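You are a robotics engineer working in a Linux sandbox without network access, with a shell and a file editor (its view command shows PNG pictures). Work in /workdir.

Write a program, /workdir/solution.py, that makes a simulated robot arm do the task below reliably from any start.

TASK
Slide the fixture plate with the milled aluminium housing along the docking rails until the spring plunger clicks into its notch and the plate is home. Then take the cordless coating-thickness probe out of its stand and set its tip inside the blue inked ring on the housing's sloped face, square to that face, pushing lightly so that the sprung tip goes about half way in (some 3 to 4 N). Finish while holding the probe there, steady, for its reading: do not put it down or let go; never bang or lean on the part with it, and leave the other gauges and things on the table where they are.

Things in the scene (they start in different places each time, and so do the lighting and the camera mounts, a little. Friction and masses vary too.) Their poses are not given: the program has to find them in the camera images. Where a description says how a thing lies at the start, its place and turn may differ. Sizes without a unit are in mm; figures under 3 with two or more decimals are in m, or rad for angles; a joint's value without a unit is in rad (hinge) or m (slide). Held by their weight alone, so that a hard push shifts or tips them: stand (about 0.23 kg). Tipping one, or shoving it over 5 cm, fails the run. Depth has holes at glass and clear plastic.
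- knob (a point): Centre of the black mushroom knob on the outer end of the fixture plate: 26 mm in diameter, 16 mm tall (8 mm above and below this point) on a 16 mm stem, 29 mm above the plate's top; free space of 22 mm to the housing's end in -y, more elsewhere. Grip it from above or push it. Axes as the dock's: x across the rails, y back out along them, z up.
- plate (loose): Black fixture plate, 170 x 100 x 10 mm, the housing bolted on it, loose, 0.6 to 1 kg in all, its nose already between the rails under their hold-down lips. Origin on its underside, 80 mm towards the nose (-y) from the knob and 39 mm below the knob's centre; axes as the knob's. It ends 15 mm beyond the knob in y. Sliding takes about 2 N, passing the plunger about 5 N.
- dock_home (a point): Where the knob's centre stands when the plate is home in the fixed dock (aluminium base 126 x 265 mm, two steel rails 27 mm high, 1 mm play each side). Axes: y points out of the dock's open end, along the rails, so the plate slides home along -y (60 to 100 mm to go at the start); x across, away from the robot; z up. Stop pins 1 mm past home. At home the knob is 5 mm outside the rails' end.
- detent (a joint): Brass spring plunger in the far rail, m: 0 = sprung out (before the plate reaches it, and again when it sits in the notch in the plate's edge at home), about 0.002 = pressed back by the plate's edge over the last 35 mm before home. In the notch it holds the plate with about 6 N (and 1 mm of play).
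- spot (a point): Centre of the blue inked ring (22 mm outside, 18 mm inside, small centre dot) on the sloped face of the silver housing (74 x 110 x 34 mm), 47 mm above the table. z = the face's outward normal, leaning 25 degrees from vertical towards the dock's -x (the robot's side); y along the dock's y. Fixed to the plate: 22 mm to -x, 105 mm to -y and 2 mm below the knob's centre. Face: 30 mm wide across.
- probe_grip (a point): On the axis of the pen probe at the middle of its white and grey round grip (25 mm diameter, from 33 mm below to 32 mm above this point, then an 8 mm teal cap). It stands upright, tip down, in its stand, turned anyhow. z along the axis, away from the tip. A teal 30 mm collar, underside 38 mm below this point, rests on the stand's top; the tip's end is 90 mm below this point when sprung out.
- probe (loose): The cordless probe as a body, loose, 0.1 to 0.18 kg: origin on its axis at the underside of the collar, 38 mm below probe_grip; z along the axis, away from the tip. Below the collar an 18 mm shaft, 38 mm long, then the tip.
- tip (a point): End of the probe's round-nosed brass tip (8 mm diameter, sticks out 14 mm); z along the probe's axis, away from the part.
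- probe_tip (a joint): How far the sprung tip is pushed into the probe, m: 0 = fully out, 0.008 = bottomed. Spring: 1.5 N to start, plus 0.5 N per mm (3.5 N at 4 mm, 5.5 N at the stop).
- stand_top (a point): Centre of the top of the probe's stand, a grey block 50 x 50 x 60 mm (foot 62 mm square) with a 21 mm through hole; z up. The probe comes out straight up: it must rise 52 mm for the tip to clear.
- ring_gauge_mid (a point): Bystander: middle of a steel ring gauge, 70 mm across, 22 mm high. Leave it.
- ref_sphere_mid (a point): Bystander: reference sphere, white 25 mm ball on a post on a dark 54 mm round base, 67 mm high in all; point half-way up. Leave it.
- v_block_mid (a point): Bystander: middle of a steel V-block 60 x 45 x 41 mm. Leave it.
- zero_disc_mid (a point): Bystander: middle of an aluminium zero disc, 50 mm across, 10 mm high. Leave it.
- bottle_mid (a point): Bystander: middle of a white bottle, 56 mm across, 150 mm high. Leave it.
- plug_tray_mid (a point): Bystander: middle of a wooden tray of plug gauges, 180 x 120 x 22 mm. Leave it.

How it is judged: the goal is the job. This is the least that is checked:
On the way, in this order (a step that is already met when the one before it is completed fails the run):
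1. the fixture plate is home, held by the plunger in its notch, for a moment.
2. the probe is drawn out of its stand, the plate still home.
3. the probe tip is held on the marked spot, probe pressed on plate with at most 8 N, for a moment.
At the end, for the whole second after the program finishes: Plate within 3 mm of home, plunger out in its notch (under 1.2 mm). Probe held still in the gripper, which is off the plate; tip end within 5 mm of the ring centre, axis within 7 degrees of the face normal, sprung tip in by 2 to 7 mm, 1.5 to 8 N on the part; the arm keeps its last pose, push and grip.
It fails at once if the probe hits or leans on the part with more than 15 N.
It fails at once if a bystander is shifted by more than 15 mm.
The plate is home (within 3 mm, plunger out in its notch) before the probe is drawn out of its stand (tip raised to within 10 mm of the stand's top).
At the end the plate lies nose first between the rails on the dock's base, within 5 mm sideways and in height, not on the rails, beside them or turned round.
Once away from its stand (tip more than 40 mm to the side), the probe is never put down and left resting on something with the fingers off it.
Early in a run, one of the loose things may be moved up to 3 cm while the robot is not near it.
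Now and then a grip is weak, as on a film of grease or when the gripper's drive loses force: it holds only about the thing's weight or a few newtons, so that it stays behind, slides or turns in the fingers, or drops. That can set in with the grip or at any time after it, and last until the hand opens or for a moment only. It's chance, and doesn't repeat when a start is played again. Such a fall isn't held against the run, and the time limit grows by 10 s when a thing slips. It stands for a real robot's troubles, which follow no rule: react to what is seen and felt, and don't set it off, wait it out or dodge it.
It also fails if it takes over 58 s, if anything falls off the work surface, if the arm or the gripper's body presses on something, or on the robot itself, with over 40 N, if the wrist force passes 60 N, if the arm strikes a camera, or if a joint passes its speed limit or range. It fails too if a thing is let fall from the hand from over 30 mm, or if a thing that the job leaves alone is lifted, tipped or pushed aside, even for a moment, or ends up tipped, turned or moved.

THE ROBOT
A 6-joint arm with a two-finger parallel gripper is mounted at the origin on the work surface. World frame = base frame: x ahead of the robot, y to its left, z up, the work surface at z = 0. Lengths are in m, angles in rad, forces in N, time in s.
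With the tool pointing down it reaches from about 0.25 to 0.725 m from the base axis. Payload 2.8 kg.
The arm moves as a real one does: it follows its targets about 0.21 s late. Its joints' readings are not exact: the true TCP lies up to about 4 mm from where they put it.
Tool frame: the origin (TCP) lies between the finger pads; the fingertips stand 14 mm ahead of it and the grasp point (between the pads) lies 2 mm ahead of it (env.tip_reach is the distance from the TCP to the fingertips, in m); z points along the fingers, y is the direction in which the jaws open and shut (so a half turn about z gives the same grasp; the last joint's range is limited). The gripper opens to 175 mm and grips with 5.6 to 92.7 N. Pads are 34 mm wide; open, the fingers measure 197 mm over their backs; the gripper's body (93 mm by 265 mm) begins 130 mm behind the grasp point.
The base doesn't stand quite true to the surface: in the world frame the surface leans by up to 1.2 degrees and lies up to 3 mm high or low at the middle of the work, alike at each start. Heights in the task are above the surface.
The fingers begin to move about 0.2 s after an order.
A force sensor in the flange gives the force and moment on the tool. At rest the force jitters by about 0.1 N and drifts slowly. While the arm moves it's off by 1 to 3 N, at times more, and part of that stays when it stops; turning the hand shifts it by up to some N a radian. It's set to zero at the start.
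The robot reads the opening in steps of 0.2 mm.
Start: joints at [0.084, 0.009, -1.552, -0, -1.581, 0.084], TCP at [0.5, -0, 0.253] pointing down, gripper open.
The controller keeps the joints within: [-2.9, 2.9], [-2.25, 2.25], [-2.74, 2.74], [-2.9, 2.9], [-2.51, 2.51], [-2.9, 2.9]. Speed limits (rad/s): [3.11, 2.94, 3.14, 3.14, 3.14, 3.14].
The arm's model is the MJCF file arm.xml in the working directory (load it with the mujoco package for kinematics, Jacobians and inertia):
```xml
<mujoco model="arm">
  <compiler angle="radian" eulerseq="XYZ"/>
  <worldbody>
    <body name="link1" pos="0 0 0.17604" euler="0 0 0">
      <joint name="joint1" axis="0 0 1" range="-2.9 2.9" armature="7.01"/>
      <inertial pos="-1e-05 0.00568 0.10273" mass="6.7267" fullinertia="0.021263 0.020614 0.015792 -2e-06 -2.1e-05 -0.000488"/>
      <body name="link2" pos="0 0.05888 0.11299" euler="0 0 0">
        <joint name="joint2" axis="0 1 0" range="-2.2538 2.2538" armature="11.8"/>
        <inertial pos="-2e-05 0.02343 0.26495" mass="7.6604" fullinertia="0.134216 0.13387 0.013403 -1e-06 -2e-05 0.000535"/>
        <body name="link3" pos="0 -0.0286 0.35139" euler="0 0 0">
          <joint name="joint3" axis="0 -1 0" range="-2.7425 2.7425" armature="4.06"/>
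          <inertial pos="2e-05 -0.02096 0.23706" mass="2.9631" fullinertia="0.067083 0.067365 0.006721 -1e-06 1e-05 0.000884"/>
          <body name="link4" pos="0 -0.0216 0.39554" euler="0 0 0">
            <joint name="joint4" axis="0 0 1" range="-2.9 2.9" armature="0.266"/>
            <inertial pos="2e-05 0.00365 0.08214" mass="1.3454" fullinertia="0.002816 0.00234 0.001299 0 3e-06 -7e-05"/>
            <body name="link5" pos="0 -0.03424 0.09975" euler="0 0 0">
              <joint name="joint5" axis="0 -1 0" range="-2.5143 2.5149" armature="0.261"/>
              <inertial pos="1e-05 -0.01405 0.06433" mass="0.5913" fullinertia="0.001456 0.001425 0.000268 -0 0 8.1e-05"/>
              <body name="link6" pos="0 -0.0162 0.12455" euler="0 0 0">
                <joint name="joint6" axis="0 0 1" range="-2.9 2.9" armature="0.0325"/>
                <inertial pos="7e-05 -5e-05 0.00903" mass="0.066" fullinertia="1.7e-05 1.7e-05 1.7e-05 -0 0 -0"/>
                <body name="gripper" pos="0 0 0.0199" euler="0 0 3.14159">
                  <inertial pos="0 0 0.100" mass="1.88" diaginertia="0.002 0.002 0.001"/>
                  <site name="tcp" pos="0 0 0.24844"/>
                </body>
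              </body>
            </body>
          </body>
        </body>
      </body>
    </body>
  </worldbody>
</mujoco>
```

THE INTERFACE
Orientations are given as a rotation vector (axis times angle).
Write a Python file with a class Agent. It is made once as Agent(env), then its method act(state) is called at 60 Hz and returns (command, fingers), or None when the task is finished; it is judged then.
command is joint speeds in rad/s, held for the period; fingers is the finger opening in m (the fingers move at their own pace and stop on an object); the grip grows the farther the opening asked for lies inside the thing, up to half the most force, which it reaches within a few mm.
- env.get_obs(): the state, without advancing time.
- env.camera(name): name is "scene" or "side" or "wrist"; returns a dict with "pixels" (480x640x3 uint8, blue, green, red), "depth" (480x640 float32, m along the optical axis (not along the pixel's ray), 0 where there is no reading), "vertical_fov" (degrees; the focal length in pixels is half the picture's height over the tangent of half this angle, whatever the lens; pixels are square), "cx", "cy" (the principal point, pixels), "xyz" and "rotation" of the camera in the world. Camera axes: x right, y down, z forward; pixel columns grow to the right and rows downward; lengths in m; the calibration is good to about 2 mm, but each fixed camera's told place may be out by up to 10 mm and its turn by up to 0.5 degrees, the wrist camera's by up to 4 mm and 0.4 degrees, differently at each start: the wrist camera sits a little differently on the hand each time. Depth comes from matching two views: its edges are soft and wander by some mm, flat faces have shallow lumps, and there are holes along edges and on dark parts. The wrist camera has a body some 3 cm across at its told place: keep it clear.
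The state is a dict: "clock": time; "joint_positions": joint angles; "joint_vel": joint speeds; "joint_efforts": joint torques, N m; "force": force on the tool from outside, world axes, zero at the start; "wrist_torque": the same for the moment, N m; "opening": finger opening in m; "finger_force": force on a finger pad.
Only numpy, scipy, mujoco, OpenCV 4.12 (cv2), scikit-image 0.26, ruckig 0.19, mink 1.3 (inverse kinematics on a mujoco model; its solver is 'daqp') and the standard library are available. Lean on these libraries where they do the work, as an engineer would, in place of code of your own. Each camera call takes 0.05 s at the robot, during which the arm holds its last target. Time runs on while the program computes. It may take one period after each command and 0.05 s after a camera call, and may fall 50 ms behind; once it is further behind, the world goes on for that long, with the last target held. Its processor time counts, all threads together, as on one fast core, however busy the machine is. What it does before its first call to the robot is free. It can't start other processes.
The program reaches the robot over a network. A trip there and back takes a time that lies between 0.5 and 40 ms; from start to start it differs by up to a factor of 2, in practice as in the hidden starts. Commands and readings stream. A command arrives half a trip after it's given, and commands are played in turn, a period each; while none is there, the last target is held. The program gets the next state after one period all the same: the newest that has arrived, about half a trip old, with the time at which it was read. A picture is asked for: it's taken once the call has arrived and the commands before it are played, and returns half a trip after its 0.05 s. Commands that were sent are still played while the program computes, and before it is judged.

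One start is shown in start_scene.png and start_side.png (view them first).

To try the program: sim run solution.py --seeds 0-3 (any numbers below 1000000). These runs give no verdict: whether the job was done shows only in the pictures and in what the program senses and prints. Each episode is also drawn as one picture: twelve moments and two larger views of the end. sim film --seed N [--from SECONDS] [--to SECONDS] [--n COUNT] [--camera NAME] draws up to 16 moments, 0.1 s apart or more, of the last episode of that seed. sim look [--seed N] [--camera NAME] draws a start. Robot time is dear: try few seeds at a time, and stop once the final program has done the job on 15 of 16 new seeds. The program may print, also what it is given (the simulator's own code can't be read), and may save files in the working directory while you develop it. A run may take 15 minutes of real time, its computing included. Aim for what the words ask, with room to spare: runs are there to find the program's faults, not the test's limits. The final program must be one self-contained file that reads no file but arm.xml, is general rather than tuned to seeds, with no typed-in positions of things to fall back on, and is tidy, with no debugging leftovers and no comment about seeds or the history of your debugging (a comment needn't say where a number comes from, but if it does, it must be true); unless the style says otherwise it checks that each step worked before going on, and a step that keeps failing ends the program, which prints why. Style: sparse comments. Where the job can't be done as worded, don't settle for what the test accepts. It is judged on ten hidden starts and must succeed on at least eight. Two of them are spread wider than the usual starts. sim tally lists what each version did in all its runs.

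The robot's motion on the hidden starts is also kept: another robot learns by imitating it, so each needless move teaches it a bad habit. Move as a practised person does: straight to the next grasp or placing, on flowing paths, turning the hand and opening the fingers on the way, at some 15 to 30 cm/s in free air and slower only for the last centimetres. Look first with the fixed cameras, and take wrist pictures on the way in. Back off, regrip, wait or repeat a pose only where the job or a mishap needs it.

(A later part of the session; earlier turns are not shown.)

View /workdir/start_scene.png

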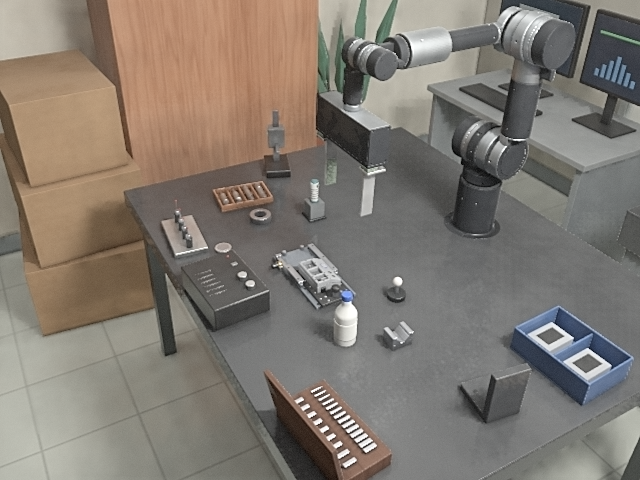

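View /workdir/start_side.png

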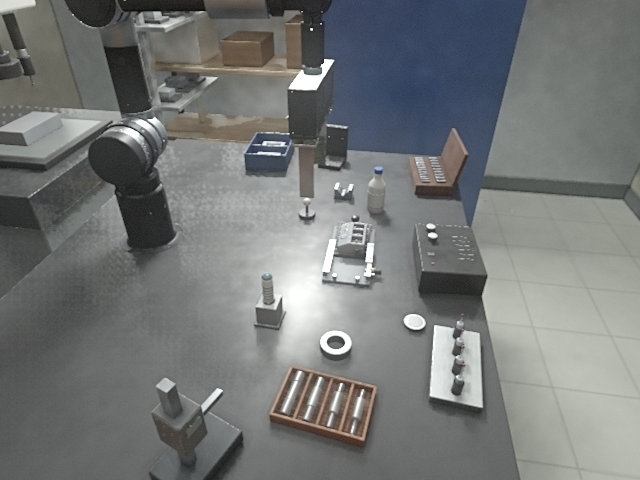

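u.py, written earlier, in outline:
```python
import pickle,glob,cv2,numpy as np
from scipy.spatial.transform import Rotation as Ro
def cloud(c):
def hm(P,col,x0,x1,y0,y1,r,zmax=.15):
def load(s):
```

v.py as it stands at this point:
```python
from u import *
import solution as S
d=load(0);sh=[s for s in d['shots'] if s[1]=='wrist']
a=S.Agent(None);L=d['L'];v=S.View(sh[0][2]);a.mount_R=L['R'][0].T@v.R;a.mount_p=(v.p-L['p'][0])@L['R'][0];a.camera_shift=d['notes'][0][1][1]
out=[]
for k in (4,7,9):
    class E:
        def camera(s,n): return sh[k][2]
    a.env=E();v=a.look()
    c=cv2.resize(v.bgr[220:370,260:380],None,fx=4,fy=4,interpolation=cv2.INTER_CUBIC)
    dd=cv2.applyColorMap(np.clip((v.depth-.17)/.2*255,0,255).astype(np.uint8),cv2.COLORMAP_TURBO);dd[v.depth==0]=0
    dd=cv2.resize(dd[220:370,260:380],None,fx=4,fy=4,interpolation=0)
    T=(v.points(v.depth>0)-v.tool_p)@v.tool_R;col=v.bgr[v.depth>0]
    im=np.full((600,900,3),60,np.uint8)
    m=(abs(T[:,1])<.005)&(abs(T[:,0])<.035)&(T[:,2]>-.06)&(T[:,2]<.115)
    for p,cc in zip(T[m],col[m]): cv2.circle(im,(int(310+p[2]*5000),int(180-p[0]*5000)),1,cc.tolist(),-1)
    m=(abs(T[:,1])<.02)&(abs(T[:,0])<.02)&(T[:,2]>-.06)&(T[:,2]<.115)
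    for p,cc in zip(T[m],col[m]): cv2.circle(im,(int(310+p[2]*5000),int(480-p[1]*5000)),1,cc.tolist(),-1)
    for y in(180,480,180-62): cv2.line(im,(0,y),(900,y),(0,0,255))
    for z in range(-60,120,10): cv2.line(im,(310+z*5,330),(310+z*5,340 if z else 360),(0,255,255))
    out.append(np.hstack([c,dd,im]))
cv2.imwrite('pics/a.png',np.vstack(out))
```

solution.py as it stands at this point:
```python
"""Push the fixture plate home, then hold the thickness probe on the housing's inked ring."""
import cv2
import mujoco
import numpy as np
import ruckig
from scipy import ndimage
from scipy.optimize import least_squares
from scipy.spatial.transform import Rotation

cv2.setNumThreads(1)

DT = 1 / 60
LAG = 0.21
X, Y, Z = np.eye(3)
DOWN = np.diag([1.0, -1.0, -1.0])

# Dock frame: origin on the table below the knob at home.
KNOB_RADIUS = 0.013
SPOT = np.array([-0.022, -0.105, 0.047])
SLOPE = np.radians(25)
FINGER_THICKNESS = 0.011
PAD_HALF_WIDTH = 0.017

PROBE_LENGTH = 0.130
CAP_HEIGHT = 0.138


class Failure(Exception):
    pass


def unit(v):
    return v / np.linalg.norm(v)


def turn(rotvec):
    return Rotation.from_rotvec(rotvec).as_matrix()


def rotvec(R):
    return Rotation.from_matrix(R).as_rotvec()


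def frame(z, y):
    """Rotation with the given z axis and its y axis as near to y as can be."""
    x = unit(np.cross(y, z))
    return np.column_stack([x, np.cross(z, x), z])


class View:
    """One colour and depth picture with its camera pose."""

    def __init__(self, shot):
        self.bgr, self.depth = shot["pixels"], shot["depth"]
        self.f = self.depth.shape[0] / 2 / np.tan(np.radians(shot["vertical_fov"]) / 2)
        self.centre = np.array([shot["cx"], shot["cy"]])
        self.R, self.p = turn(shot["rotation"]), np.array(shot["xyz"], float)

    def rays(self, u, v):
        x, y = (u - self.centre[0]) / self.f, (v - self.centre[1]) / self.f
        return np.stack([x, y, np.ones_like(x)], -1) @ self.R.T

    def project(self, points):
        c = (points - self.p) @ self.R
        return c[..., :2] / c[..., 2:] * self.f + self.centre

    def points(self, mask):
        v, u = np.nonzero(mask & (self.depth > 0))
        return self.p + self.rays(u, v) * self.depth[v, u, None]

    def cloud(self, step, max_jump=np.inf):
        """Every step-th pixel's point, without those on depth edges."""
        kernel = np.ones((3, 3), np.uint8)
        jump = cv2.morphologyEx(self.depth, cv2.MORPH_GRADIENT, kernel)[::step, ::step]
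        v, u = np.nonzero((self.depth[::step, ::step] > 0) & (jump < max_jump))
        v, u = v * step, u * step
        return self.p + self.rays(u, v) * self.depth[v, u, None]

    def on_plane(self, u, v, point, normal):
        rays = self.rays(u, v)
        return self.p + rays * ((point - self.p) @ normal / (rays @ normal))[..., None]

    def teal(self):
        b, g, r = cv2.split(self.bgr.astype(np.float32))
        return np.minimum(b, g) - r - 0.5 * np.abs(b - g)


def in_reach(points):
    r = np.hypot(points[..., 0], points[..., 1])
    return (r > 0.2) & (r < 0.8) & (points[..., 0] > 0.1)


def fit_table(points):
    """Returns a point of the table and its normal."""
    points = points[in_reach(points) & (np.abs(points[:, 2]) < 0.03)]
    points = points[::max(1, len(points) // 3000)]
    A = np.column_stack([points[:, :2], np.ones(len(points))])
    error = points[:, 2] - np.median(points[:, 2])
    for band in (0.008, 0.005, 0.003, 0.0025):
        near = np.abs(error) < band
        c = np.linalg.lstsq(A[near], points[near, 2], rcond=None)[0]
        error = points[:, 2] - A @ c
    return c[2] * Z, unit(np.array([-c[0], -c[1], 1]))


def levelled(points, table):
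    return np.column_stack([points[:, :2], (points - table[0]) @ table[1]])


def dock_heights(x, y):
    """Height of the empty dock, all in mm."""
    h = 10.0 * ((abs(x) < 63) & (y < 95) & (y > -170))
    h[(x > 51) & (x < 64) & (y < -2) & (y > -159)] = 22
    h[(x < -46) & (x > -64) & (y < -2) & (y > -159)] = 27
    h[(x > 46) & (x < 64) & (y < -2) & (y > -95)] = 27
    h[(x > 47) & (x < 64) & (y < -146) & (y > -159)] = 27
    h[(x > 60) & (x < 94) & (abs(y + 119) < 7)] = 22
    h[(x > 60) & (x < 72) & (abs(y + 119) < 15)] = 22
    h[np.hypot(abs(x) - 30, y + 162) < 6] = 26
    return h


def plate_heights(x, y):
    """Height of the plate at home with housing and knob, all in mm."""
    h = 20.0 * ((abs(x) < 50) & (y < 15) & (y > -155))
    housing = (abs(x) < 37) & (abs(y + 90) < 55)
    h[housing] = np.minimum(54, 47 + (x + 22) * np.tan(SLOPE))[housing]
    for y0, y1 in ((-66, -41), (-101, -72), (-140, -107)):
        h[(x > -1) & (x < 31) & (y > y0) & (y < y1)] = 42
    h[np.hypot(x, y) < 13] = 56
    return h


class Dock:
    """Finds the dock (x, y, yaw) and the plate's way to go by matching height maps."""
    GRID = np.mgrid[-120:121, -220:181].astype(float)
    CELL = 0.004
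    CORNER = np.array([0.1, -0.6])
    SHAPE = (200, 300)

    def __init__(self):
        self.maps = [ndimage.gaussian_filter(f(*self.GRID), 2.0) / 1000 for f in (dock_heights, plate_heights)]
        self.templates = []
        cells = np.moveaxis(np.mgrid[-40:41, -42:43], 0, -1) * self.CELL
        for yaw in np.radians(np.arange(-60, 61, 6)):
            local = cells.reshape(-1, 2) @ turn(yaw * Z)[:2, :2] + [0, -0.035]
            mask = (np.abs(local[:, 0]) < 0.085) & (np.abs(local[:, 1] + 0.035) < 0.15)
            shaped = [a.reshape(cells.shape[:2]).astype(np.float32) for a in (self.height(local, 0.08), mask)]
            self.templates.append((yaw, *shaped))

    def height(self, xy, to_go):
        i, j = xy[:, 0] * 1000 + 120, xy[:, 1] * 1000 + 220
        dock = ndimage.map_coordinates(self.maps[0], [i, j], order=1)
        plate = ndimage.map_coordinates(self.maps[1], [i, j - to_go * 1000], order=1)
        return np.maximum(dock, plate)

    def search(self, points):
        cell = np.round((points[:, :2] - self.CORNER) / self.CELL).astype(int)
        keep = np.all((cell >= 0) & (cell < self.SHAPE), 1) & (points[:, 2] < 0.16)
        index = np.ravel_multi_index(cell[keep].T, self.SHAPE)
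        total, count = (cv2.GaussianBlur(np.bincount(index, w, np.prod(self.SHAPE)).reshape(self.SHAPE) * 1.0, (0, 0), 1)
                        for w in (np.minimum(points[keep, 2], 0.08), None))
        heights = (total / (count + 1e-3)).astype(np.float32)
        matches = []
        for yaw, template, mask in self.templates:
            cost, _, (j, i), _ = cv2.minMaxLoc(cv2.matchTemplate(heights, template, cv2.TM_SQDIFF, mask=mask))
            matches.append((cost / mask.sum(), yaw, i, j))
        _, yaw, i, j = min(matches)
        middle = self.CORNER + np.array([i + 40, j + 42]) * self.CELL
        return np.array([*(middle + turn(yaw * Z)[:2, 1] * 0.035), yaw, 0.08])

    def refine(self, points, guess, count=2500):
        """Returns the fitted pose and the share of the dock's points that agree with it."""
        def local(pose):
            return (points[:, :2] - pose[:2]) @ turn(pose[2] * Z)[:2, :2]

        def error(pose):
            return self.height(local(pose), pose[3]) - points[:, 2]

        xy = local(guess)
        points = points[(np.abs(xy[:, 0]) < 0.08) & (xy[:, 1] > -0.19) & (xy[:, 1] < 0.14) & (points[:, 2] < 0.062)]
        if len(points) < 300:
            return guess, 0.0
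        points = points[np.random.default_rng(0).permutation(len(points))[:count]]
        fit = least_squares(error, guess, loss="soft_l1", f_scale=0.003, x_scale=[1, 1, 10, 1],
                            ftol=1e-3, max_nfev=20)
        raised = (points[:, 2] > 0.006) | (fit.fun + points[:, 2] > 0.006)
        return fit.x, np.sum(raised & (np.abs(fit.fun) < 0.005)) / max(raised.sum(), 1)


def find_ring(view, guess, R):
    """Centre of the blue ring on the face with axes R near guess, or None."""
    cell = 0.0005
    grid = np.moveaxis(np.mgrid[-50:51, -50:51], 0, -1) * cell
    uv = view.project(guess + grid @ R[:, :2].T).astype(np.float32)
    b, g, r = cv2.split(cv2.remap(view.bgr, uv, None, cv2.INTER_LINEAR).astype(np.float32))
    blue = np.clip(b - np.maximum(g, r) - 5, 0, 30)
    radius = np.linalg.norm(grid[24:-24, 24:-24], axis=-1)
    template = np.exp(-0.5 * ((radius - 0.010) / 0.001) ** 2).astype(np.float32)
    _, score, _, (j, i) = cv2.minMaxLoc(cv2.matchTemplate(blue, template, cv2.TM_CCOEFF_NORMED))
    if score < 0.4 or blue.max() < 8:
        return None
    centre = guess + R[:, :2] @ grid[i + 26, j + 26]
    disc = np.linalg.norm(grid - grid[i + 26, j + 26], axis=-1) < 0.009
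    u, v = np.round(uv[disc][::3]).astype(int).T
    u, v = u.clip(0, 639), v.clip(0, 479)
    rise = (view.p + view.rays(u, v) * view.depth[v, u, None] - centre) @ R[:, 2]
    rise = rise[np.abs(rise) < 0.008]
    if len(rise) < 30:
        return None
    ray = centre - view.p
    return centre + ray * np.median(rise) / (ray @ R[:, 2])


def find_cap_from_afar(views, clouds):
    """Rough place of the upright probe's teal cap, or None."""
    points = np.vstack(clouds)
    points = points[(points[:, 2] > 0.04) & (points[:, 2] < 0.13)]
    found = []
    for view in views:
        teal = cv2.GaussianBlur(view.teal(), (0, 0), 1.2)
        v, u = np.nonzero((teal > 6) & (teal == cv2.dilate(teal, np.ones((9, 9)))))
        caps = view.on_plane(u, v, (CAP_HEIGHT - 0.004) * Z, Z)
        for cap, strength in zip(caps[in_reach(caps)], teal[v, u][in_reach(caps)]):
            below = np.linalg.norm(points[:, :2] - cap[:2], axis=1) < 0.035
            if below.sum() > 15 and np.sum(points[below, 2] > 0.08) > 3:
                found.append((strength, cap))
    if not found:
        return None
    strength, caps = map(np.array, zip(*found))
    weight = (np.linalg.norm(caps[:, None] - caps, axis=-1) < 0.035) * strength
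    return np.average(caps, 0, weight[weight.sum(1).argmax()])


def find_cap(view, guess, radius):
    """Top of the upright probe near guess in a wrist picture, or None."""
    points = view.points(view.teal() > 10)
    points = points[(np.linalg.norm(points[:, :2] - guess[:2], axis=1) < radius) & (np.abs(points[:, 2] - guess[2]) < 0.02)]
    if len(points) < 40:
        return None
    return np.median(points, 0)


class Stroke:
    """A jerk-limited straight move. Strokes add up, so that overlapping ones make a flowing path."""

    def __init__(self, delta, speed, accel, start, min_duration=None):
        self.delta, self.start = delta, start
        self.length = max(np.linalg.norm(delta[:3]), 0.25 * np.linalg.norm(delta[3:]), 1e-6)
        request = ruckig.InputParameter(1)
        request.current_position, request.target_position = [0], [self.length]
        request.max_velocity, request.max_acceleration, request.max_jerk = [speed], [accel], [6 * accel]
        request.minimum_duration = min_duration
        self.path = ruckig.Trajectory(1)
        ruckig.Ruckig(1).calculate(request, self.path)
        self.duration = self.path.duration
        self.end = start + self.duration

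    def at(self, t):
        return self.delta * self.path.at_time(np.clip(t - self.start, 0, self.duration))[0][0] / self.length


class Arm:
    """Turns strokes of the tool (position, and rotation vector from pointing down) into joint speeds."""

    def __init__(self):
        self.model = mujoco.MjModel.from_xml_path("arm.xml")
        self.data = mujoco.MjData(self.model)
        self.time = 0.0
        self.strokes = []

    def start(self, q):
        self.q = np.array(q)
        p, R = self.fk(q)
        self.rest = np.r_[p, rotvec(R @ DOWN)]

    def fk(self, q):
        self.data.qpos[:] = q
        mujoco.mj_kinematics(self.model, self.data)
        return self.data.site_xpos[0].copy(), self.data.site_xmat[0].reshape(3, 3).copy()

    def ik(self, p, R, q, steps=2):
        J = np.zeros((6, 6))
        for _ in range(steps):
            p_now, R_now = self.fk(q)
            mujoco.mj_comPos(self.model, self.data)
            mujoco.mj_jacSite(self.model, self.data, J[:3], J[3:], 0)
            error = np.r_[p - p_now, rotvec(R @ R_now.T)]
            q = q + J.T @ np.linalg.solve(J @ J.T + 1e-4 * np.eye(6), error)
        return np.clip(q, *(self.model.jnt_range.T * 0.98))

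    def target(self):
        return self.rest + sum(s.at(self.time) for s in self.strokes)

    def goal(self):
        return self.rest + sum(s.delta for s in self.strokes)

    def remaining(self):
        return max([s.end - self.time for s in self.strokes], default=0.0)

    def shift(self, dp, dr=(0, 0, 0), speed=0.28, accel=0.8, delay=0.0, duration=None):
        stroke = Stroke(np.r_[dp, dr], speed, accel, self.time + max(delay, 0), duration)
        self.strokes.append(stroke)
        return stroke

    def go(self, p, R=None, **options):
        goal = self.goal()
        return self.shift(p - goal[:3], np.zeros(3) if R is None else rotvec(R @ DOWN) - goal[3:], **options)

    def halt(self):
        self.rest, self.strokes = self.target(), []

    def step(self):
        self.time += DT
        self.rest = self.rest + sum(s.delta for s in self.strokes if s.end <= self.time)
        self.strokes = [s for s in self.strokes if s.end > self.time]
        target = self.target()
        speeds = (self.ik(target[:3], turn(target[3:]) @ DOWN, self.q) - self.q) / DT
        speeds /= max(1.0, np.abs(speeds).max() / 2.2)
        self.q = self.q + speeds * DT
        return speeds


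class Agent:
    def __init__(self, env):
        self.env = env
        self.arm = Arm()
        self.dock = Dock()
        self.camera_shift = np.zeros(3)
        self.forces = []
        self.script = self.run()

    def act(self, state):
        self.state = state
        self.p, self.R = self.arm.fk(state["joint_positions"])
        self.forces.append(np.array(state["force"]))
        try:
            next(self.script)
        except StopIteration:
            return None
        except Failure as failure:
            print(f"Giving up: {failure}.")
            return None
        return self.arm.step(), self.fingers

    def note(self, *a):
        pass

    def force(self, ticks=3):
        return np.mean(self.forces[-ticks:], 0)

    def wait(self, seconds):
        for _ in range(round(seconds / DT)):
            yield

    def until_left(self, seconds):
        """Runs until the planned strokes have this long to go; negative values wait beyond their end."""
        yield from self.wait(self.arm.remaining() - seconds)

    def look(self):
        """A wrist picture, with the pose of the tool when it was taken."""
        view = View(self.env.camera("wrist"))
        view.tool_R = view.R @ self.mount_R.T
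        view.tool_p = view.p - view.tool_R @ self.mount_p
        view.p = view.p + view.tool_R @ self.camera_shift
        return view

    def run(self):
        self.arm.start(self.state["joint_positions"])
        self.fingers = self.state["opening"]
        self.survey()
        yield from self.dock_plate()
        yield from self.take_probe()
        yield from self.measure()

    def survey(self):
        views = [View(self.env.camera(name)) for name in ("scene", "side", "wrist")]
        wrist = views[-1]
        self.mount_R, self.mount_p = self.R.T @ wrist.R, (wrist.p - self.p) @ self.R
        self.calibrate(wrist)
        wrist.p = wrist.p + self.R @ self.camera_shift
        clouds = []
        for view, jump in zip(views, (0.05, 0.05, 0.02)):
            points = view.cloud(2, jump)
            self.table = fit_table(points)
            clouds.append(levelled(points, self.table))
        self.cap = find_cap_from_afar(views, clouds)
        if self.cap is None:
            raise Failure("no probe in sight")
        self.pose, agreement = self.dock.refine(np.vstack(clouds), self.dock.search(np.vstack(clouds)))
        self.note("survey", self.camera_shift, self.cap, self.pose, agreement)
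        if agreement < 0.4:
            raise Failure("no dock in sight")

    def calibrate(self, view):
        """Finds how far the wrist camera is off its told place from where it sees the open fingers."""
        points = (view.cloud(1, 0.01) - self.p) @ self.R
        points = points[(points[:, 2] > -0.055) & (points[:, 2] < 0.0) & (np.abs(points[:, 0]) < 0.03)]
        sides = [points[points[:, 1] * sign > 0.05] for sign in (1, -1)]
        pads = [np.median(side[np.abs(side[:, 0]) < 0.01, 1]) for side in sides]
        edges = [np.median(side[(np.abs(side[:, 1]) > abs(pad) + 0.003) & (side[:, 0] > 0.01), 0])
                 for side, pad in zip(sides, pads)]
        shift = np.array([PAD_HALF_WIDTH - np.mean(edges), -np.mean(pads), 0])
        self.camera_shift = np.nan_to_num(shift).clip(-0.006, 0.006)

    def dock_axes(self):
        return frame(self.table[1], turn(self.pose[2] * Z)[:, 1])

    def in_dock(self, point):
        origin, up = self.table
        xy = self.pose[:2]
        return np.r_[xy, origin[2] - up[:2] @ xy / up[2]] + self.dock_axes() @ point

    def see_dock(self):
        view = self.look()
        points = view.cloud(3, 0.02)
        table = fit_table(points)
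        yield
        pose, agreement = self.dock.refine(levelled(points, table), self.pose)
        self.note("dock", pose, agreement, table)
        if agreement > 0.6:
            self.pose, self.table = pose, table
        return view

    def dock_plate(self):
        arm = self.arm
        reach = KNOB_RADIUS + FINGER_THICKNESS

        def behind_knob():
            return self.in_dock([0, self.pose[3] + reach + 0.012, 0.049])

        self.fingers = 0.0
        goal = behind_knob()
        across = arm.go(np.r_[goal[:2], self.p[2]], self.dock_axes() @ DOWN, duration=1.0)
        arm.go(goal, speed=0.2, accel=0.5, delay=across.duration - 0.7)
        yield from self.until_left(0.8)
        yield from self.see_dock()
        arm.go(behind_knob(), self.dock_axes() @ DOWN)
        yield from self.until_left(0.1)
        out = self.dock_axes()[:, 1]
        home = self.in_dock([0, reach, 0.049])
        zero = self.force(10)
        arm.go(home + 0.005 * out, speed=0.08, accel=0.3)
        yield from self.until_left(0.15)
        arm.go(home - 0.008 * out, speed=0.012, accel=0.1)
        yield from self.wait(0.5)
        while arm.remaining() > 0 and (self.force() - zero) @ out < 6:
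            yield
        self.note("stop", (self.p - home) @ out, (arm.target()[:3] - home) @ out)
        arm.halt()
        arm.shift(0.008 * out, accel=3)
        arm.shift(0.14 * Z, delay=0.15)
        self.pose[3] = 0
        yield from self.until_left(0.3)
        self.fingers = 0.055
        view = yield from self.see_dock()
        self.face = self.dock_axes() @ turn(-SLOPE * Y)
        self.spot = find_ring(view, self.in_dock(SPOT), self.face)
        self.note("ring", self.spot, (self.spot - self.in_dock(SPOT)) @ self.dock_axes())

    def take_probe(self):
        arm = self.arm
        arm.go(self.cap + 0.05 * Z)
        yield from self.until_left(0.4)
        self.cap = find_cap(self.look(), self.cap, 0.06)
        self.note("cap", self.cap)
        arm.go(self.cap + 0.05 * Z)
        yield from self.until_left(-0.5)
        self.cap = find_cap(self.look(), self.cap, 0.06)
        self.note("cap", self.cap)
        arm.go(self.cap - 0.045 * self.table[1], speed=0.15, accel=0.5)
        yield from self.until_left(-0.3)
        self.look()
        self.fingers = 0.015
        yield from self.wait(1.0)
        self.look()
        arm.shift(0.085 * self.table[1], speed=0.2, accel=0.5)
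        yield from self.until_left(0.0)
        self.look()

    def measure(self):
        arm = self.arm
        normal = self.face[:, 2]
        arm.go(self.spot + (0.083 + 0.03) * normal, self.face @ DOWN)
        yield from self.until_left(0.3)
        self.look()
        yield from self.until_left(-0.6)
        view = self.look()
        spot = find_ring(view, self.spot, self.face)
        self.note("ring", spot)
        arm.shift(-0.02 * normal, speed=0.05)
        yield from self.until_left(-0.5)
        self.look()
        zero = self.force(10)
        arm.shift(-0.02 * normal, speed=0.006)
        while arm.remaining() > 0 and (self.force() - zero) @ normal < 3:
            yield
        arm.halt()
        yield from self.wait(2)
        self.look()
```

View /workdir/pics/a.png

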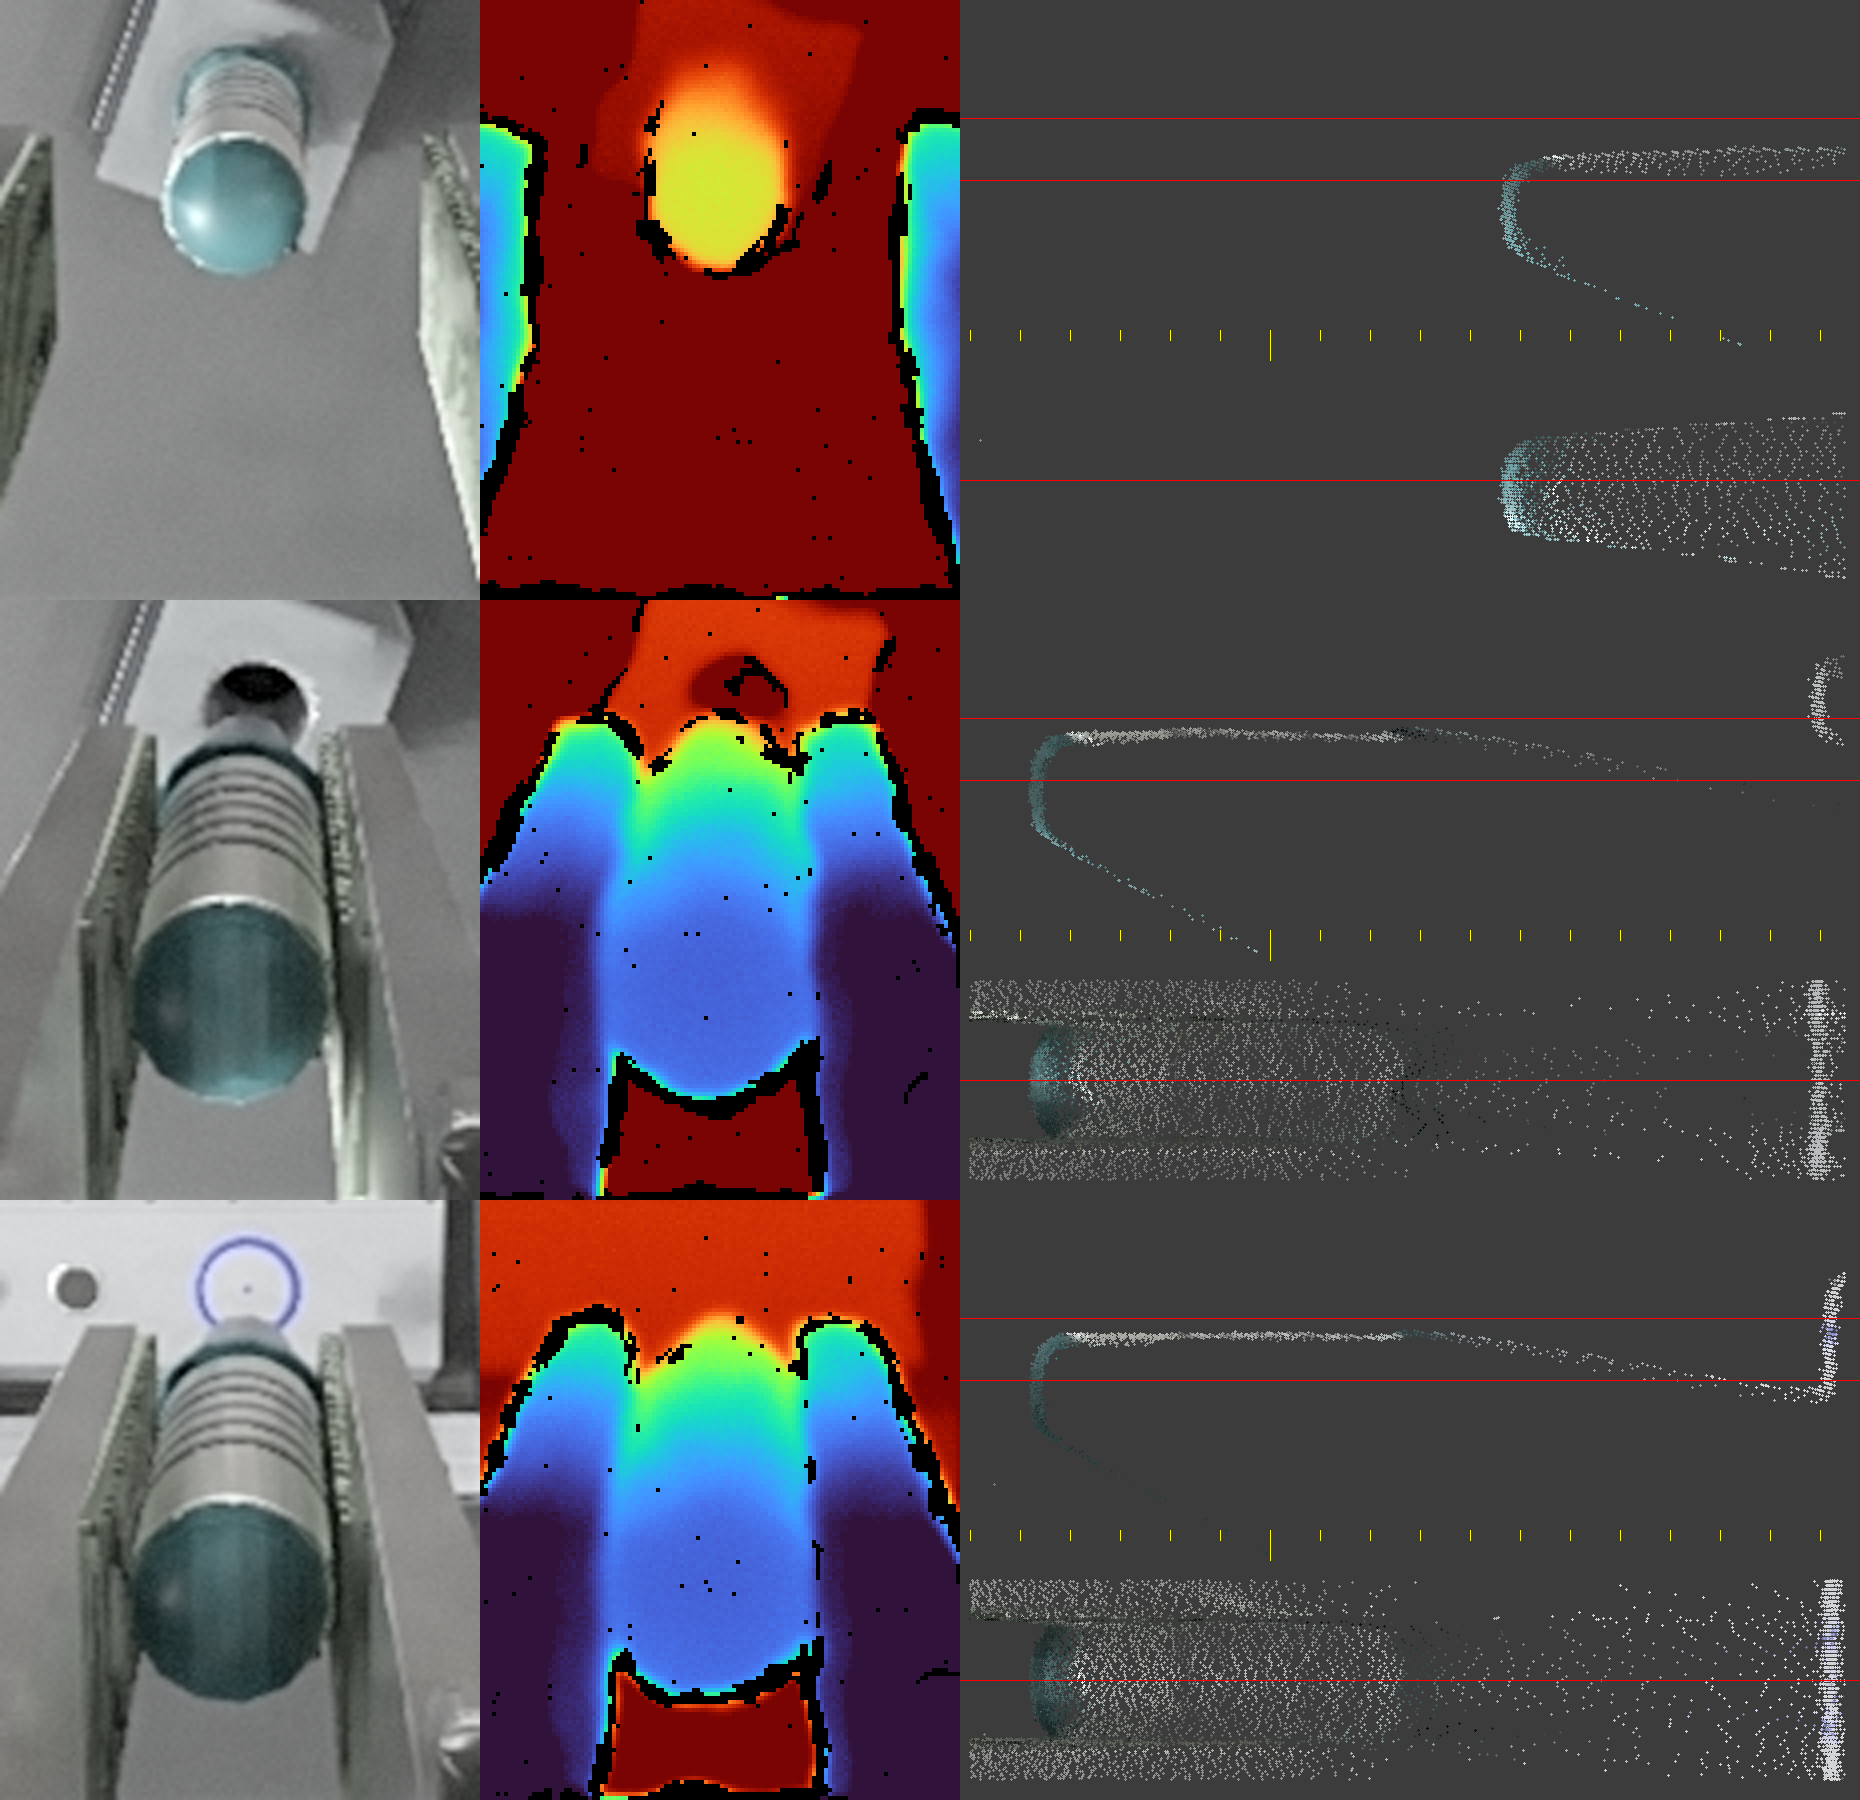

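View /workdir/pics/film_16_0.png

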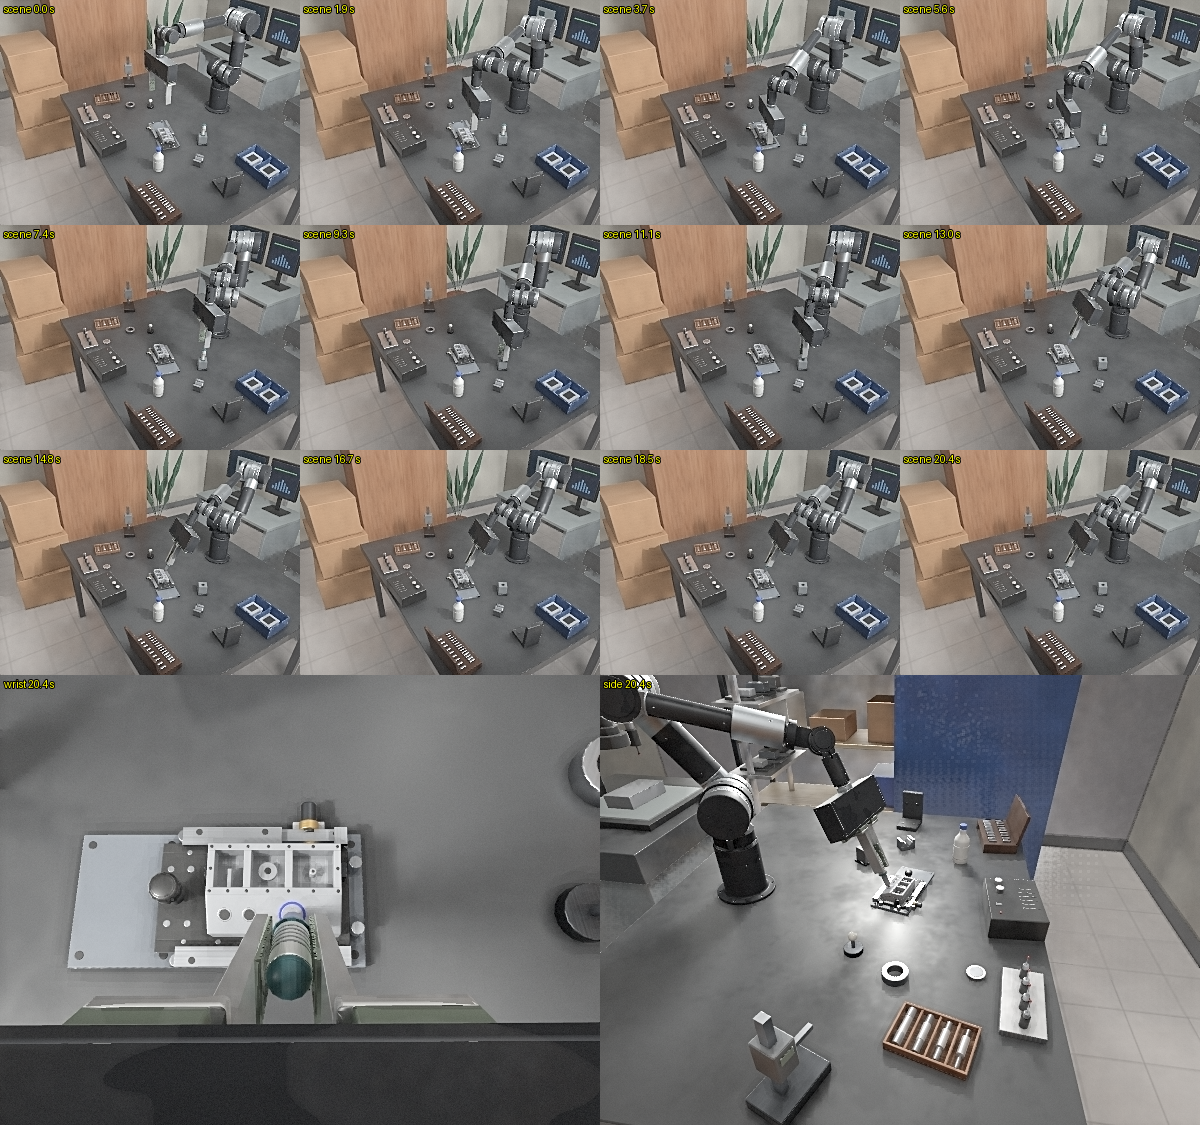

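```bash
cd /workdir; python3 - <<'E'
s=open('solution.py').read()
a=s.index('def find_cap(view');b=s.index('class Stroke')
s=s[:a]+'''def find_cap(view, guess, radius):
    """Top of the upright probe near guess in a wrist picture, or None if it is not in full view."""
    mask = cv2.morphologyEx(np.uint8(view.teal() > 8), cv2.MORPH_CLOSE, np.ones((3, 3), np.uint8))
    outlines = cv2.findContours(mask, cv2.RETR_EXTERNAL, cv2.CHAIN_APPROX_NONE)[0]
    for outline in sorted(outlines, key=cv2.contourArea, reverse=True)[:4]:
        (u, v), size = cv2.minEnclosingCircle(outline)
        if size < 8 or cv2.contourArea(cv2.convexHull(outline)) < 0.75 * np.pi * size ** 2:
            continue
        middle = cv2.circle(np.zeros_like(mask), (round(u), round(v)), round(0.4 * size), 1, -1)
        points = view.points(middle > 0)
        if len(points) < 10:
            continue
        height = np.median(points[:, 2])
        top = view.on_plane(np.array(u), np.array(v), (height - 0.006) * Z, Z) + 0.007 * Z
        width = size * np.linalg.norm(top - view.p) / view.f
        if np.linalg.norm((top - guess)[:2]) < radius and abs(top[2] - guess[2]) < 0.015 and 0.0105 < width < 0.015:
            return top
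    return None


def probe_distance(points, top, axis):
    """Signed distance to the probe whose cap ends at top and whose axis runs to the tip."""
    offset = points - top[..., None, :]
    s = np.sum(offset * axis[..., None, :], -1)
    r = np.sqrt(np.maximum(np.sum(offset ** 2, -1) - s ** 2, 0))
    distance = np.inf
    for start, end, radius, rounding in PROBE_PARTS:
        a = np.abs(s - (start + end) / 2) - (end - start) / 2 + rounding
        b = r - radius + rounding
        part = np.hypot(np.maximum(a, 0), np.maximum(b, 0)) + np.minimum(np.maximum(a, b), 0) - rounding
        distance = np.minimum(distance, part)
    return distance


class Hold:
    """Pose of the probe between the pads: (x, z) of its top in the tool frame and its lean about the jaws' axis."""

    def __init__(self, pose):
        self.pose = np.array(pose, float)
        self.top, self.axis = self.unpack(self.pose)
        self.tip = self.top + PROBE_LENGTH * self.axis
        self.R = frame(self.axis, Y)

    @staticmethod
    def unpack(pose):
        x, z, lean = np.moveaxis(pose, -1, 0)
        return np.stack([x, 0 * x, z], -1), np.stack([np.sin(lean), 0 * x, np.cos(lean)], -1)

    def tool_pose(self, tip, R):
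        """Tool pose that puts the tip at the given point with the probe's axes at R."""
        tool_R = R @ self.R.T
        return tip - tool_R @ self.tip, tool_R

    def refit(self, view):
        """The hold seen in a wrist picture, or None if the probe is not between the fingers."""
        points = (view.cloud(2, 0.008) - view.tool_p) @ view.tool_R
        points = points[(np.abs(points[:, 1]) < 0.007) & (points[:, 2] > -0.09)
                        & (probe_distance(points, self.top, self.axis) < 0.03)]
        if len(points) < 60:
            return None
        slide, lean, side = np.mgrid[-0.02:0.061:0.004, -0.4:0.41:0.08, -0.005:0.006:0.005].reshape(3, -1)
        lean += self.pose[2]
        pivot = self.top + 0.035 * self.axis + np.outer(side, self.R[:, 0])
        poses = np.column_stack([pivot[:, 0] + (slide - 0.035) * np.sin(lean),
                                 pivot[:, 2] + (slide - 0.035) * np.cos(lean), lean])
        some = points[np.random.default_rng(0).permutation(len(points))[:120]]
        cost = np.minimum(np.abs(probe_distance(some, *self.unpack(poses))), 0.004).mean(1)
        fit = least_squares(lambda pose: probe_distance(points, *self.unpack(pose)), poses[cost.argmin()],
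                            loss="cauchy", f_scale=0.0007, x_scale=[1, 1, 20], ftol=1e-4, max_nfev=20)
        good = points[np.abs(fit.fun) < 0.0015]
        hold = Hold(fit.x)
        hold.quality = (len(good), len(points))
        return hold if len(good) > 50 else None


'''+s[b:]
s=s.replace('''CAP_HEIGHT = 0.138
''','''CAP_HEIGHT = 0.138
# Grip with cap, collar, shaft and tip: start and end from the top, radius, edge rounding.
PROBE_PARTS = ((0, 0.078, 0.012, 0.008), (0.073, 0.078, 0.0135, 0.002), (0.07, 0.116, 0.009, 0.002), (0.11, 0.13, 0.004, 0.004))
GRIP_DEPTH = 0.052
PRELOAD, SPRING_RATE, PUSH = 1.5, 500.0, 3.5
''')
s=s.replace('''class Failure(Exception):
    pass
''','''class Failure(Exception):
    """The job cannot go on."""


class Mishap(Exception):
    """A step went wrong and may be tried again."""
''')
s=s.replace('''        fit = least_squares(error, guess, loss="soft_l1"''','''        guess = min((np.r_[guess[:3], to_go] for to_go in np.arange(0, 0.14, 0.008)), key=lambda p: np.abs(error(p)).sum())
        fit = least_squares(error, guess, loss="soft_l1"''')
s=s.replace("count=2500","count=2000")
a=s.index('class Agent');b=s.index('    def survey')
s=s[:a]+'''class Agent:
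    def __init__(self, env):
        self.env = env
        self.arm = Arm()
        self.dock = Dock()
        self.forces = []
        self.hold = None
        self.drawn = False
        self.script = self.run()

    def act(self, state):
        self.state = state
        self.p, self.R = self.arm.fk(state["joint_positions"])
        self.forces.append(np.array(state["force"]))
        try:
            next(self.script)
        except StopIteration:
            return None
        except Failure as failure:
            print(f"Giving up: {failure}.")
            return None
        return self.arm.step(), self.fingers

    def note(self, *a):
        pass

    def run(self):
        self.arm.start(self.state["joint_positions"])
        self.fingers = self.state["opening"]
        self.survey()
        yield from self.retry(self.dock_plate, 3)
        yield from self.retry(self.take_reading, 6)

    def retry(self, step, tries):
        for _ in range(tries):
            try:
                return (yield from step())
            except Mishap as mishap:
                print(f"At {self.state['clock']:.1f} s: {mishap}.")
                reason = mishap
                self.arm.halt()
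        raise Failure(f"{reason} ({tries} tries)")

    def force(self, ticks=4):
        return np.mean(self.forces[-ticks:], 0)

    def tick(self, limit=15.0):
        """One period, watching for a lost probe and for collisions."""
        yield
        if self.hold and self.state["opening"] < 0.02:
            self.hold = None
            raise Mishap("the probe left the fingers")
        if np.linalg.norm(self.force(2)) > limit:
            self.arm.halt()
            self.arm.go(self.p + 0.01 * unit(self.force(2)), accel=4)
            for _ in range(25):
                yield
            raise Mishap("ran into something")

    def wait(self, seconds, limit=15.0):
        for _ in range(round(seconds / DT)):
            yield from self.tick(limit)

    def until_left(self, seconds, limit=15.0):
        """Runs until the planned strokes have this long to go; negative values wait beyond their end."""
        yield from self.wait(self.arm.remaining() - seconds, limit)

    def look(self):
        """A wrist picture, with the pose of the tool when it was taken."""
        view = View(self.env.camera("wrist"))
        view.tool_R = view.R @ self.mount_R.T
        view.tool_p = view.p - view.tool_R @ self.mount_p
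        view.p = view.p + view.tool_R @ self.camera_shift
        return view

'''+s[b:]
a=s.index('    def see_dock')
s=s[:a]+'''    def face_axes(self):
        return self.dock_axes() @ turn(-SLOPE * Y)

    def see_dock(self):
        """Updates the dock and plate from a wrist picture; returns the picture if they were recognised."""
        view = self.look()
        points = view.cloud(3, 0.02)
        table = fit_table(points)
        yield
        pose, agreement = self.dock.refine(levelled(points, table), self.pose)
        self.note("dock", pose, agreement, table)
        if agreement < 0.6:
            return None
        self.pose, self.table = pose, table
        return view

    def see_hold(self, view):
        """Updates the probe's pose in the hand; returns how far its tip has moved there."""
        before, self.hold = self.hold, self.hold.refit(view)
        if self.hold is None:
            raise Mishap("the probe is not in the hand")
        self.note("hold", self.hold.pose, self.hold.tip, self.hold.quality)
        return np.linalg.norm(self.hold.tip - before.tip)

    def see_ring(self, view):
        spot = find_ring(view, self.spot, self.face_axes())
        if spot is not None:
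            self.note("ring", (spot - self.spot) @ self.face_axes())
            self.spot = spot
        return spot is not None

    def dock_plate(self):
        arm = self.arm
        reach = KNOB_RADIUS + FINGER_THICKNESS

        def behind_knob():
            return self.in_dock([0, self.pose[3] + reach + 0.014, 0.049])

        if self.p[2] < TRAVEL_HEIGHT - 0.01:
            arm.go(np.r_[self.p[:2], TRAVEL_HEIGHT])
            yield from self.until_left(0.3)
        self.fingers = 0.0
        goal = behind_knob()
        across = arm.go(np.r_[goal[:2], arm.goal()[2]], self.dock_axes() @ DOWN, duration=1.0)
        arm.go(goal, speed=0.2, accel=0.5, delay=across.duration - 0.7)
        yield from self.until_left(0.8)
        seen = yield from self.see_dock()
        if not seen or np.linalg.norm(behind_knob() - goal) > 0.008:
            arm.go(np.r_[behind_knob()[:2], 0.11], accel=1.5)
            yield from self.until_left(0.1)
            if not (yield from self.see_dock()):
                raise Mishap("the dock is not where it was seen")
        arm.go(behind_knob(), self.dock_axes() @ DOWN, speed=0.15)
        yield from self.until_left(0.2)

        out = self.dock_axes()[:, 1]
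        home = self.in_dock([0, reach, 0.049])
        zero = self.force(10)
        arm.go(home + 0.006 * out, speed=0.09, accel=0.3)
        yield from self.until_left(0.2, limit=25)
        arm.go(home - 0.012 * out, speed=0.014, accel=0.1)
        while arm.remaining() > 0:
            yield from self.tick(limit=25)
            if (self.force() - zero) @ out > 6 and (self.p - home) @ out < 0.0025:
                break
        self.note("stop", (self.p - home) @ out, (arm.target()[:3] - home) @ out)
        arm.halt()
        arm.shift(0.012 * out, accel=2)
        arm.shift((TRAVEL_HEIGHT - home[2]) * Z, delay=0.1)
        yield from self.until_left(0.42, limit=30)
        self.pose[3] = 0
        view = yield from self.see_dock()
        if not view or self.pose[3] > 0.0025:
            raise Mishap("the plate is not home")
        self.spot = self.in_dock(SPOT)
        self.see_ring(view)

    def take_reading(self):
        if not self.hold:
            yield from (self.pick_up_probe() if self.drawn else self.draw_probe())
        yield from self.bring_probe()
        yield from self.press_probe()

    def see_cap(self):
        cap = find_cap(self.look(), self.cap, 0.07)
        self.note("cap", cap)
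        if cap is not None:
            self.cap = cap
        return cap is not None

    def draw_probe(self):
        arm, up = self.arm, self.table[1]
        if arm.goal()[2] < TRAVEL_HEIGHT - 0.01:
            self.fingers = OPEN
            yield from self.wait(0.3)
            arm.go(np.r_[self.p[:2], TRAVEL_HEIGHT])
            yield from self.until_left(0.3)
        self.fingers = OPEN
        arm.go(np.r_[self.cap[:2], TRAVEL_HEIGHT], self.dock_axes() @ DOWN)
        yield from self.until_left(0.55)
        seen = self.see_cap()
        arm.go(np.r_[self.cap[:2], TRAVEL_HEIGHT])
        yield from self.until_left(0.25 if seen else 0.0)
        if not seen:
            seen = self.see_cap()
            arm.go(np.r_[self.cap[:2], TRAVEL_HEIGHT])
            yield from self.until_left(0.3)
        if not seen:
            self.find_probe_again()
            raise Mishap("the probe is not where it was seen")
        arm.go(self.cap - GRIP_DEPTH * up, speed=0.15, accel=0.5)
        yield from self.wait(0.4)
        aim = self.cap
        if self.see_cap() and np.linalg.norm((self.cap - aim)[:2]) > 0.012:
            raise Mishap("the probe has moved")
        arm.go(self.cap - GRIP_DEPTH * up)
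        yield from self.until_left(0.0)
        yield from self.grip(Hold([0, -GRIP_DEPTH, 0]))
        arm.shift(0.09 * up, speed=0.18, accel=0.5)
        yield from self.until_left(0.35)
        if self.see_hold(self.look()) > 0.008:
            yield from self.put_back()
            raise Mishap("the probe slipped as it was drawn")
        self.drawn = True

    def find_probe_again(self):
        views = [View(self.env.camera(name)) for name in ("scene", "side")]
        cap = find_cap_from_afar(views, [view.cloud(2, 0.05) for view in views])
        if cap is not None:
            self.cap = cap

    def grip(self, hold):
        self.fingers = 0.012
        for _ in range(45):
            yield from self.tick()
            if self.state["finger_force"] > 20:
                break
        yield from self.wait(0.05)
        if not 0.022 < self.state["opening"] < 0.028:
            raise Mishap("the fingers did not close on the probe's grip")
        self.hold = hold

    def put_back(self):
        """Lowers the slipping probe until its collar is back on the stand, and lets go."""
        self.arm.halt()
        self.arm.go(self.cap + self.hold.top[2] * self.table[1], speed=0.1, accel=1.0)
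        yield from self.until_left(-0.2)
        self.hold = None

    def aim(self, gap, **options):
        """Sends the tip to a point on the ring's axis, with the probe square to the face."""
        face = self.face_axes()
        return self.arm.go(*self.hold.tool_pose(self.spot + gap * face[:, 2], face @ DOWN), **options)

    def tip_offset(self, p, R):
        return (p + R @ self.hold.tip - self.spot) @ self.face_axes()

    def bring_probe(self):
        self.aim(0.055)
        yield from self.until_left(0.45)
        view = self.look()
        self.see_hold(view)
        self.see_ring(view)
        self.aim(0.055)
        yield from self.until_left(0.3)
        self.aim(0.008, speed=0.08, accel=0.3)
        yield from self.until_left(0.35)
        view = self.look()
        self.see_hold(view)
        self.see_ring(view)
        self.aim(0.008)
        yield from self.until_left(0.15)

    def press_probe(self):
        arm, normal = self.arm, self.face_axes()[:, 2]
        self.aim(-0.008, speed=0.008, accel=0.1)
        while self.tip_offset(self.p, self.R)[2] > 0.003:
            yield from self.tick()
        zero = self.force(12)
        while arm.remaining() > 0 and (self.force() - zero) @ normal < 2.4:
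            yield from self.tick()
        arm.halt()
        yield from self.wait(0.7)
        view = self.look()
        self.see_hold(view)
        self.note("end", self.tip_offset(view.tool_p, view.tool_R), (self.force(15) - zero) @ normal)
        self.see_ring(view)

    def pick_up_probe(self):
        yield from self.wait(1.5)
        self.look()
        self.find_probe_again()
        raise Failure("dropped")
'''
s=s.replace("PAD_HALF_WIDTH = 0.017\n","PAD_HALF_WIDTH = 0.017\nOPEN = 0.06\nTRAVEL_HEIGHT = 0.195\n")
open('solution.py','w').write(s)
E
cat >> u.py <<'E'
def views(seed):
    import solution as S
    d=load(seed);sh=[s for s in d['shots'] if s[1]=='wrist']
    a=S.Agent(None);L=d['L'];v=S.View(sh[0][2]);a.mount_R=L['R'][0].T@v.R;a.mount_p=(v.p-L['p'][0])@L['R'][0];a.camera_shift=d['notes'][0][1][1]
    out=[]
    for t,n,c in sh:
        class E:
            def camera(s,n): return c
        a.env=E();v=a.look();v.t=t;out.append(v)
    return d,a,out
E
cat > v.py <<'E'
from u import *
import solution as S,time
d,a,V=views(0)
for v in V[3:6]:
    c=S.find_cap(v,np.array([.35,.26,.134]),.07);print(c, None if c is None else (c-v.tool_p)@v.tool_R)
for v in V[6:]:
    t=time.time();h=S.Hold([0,-.052,0]).refit(v);t=time.time()-t
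    m=np.uint8(v.teal()>8);o=max(cv2.findContours(m,0,1)[0],key=cv2.contourArea);(uu,vv),sz=cv2.minEnclosingCircle(o)
    c=v.on_plane(np.array(uu),np.array(vv),v.tool_p+v.tool_R@(h.top+.007*h.axis),v.tool_R[:,2])
    print(h.pose,h.tip,h.quality,round(t,3),(c-v.tool_p)@v.tool_R,sz*np.linalg.norm(c-v.p)/v.f)
v=V[9];T=(v.cloud(1,.005)-v.tool_p)@v.tool_R
m=(abs(T[:,0]-.002)<.009)&(T[:,1]>-.07)&(T[:,1]<.03)&(abs(T[:,2]-.113)<.008)&(abs(T[:,1])>.012)
print(m.sum(),np.linalg.lstsq(np.c_[T[m,:2],np.ones(m.sum())],T[m,2],rcond=None)[0])
E
OMP_NUM_THREADS=1 python3 v.py
```

```text
None None
[0.35   0.2605 0.1373] [-0.0071 -0.0019  0.0466]
[0.3491 0.2601 0.1378] [-0.0036  0.0011 -0.047 ]
[-0.0071 -0.0454  0.4047] [ 0.0441 -0.      0.0741] (407, 720) 0.083 [-0.0043  0.0001 -0.0389] 0.012526618040808504
[-0.0074 -0.0456  0.3926] [ 0.0424 -0.      0.0746] (346, 537) 0.076 [-0.0043  0.     -0.0391] 0.012535714185120532
[-0.003  -0.0467  0.007 ] [-0.0021 -0.      0.0833] (526, 531) 0.082 [-0.0038 -0.0001 -0.0397] 0.012265878778707929
[-0.0031 -0.0466  0.0049] [-0.0025 -0.      0.0834] (533, 535) 0.084 [-0.0038 -0.0003 -0.0396] 0.012277926903093659
[-0.0034 -0.0466  0.0222] [-0.0005 -0.      0.0834] (517, 651) 0.088 [-0.0037 -0.0002 -0.0396] 0.012229544405954449
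[-0.0044 -0.0467  0.0767] [ 0.0056 -0.      0.0829] (476, 694) 0.108 [-0.0036 -0.0003 -0.0397] 0.012334418621502145
1694 [ 0.0249 -0.0041  0.1121]
```

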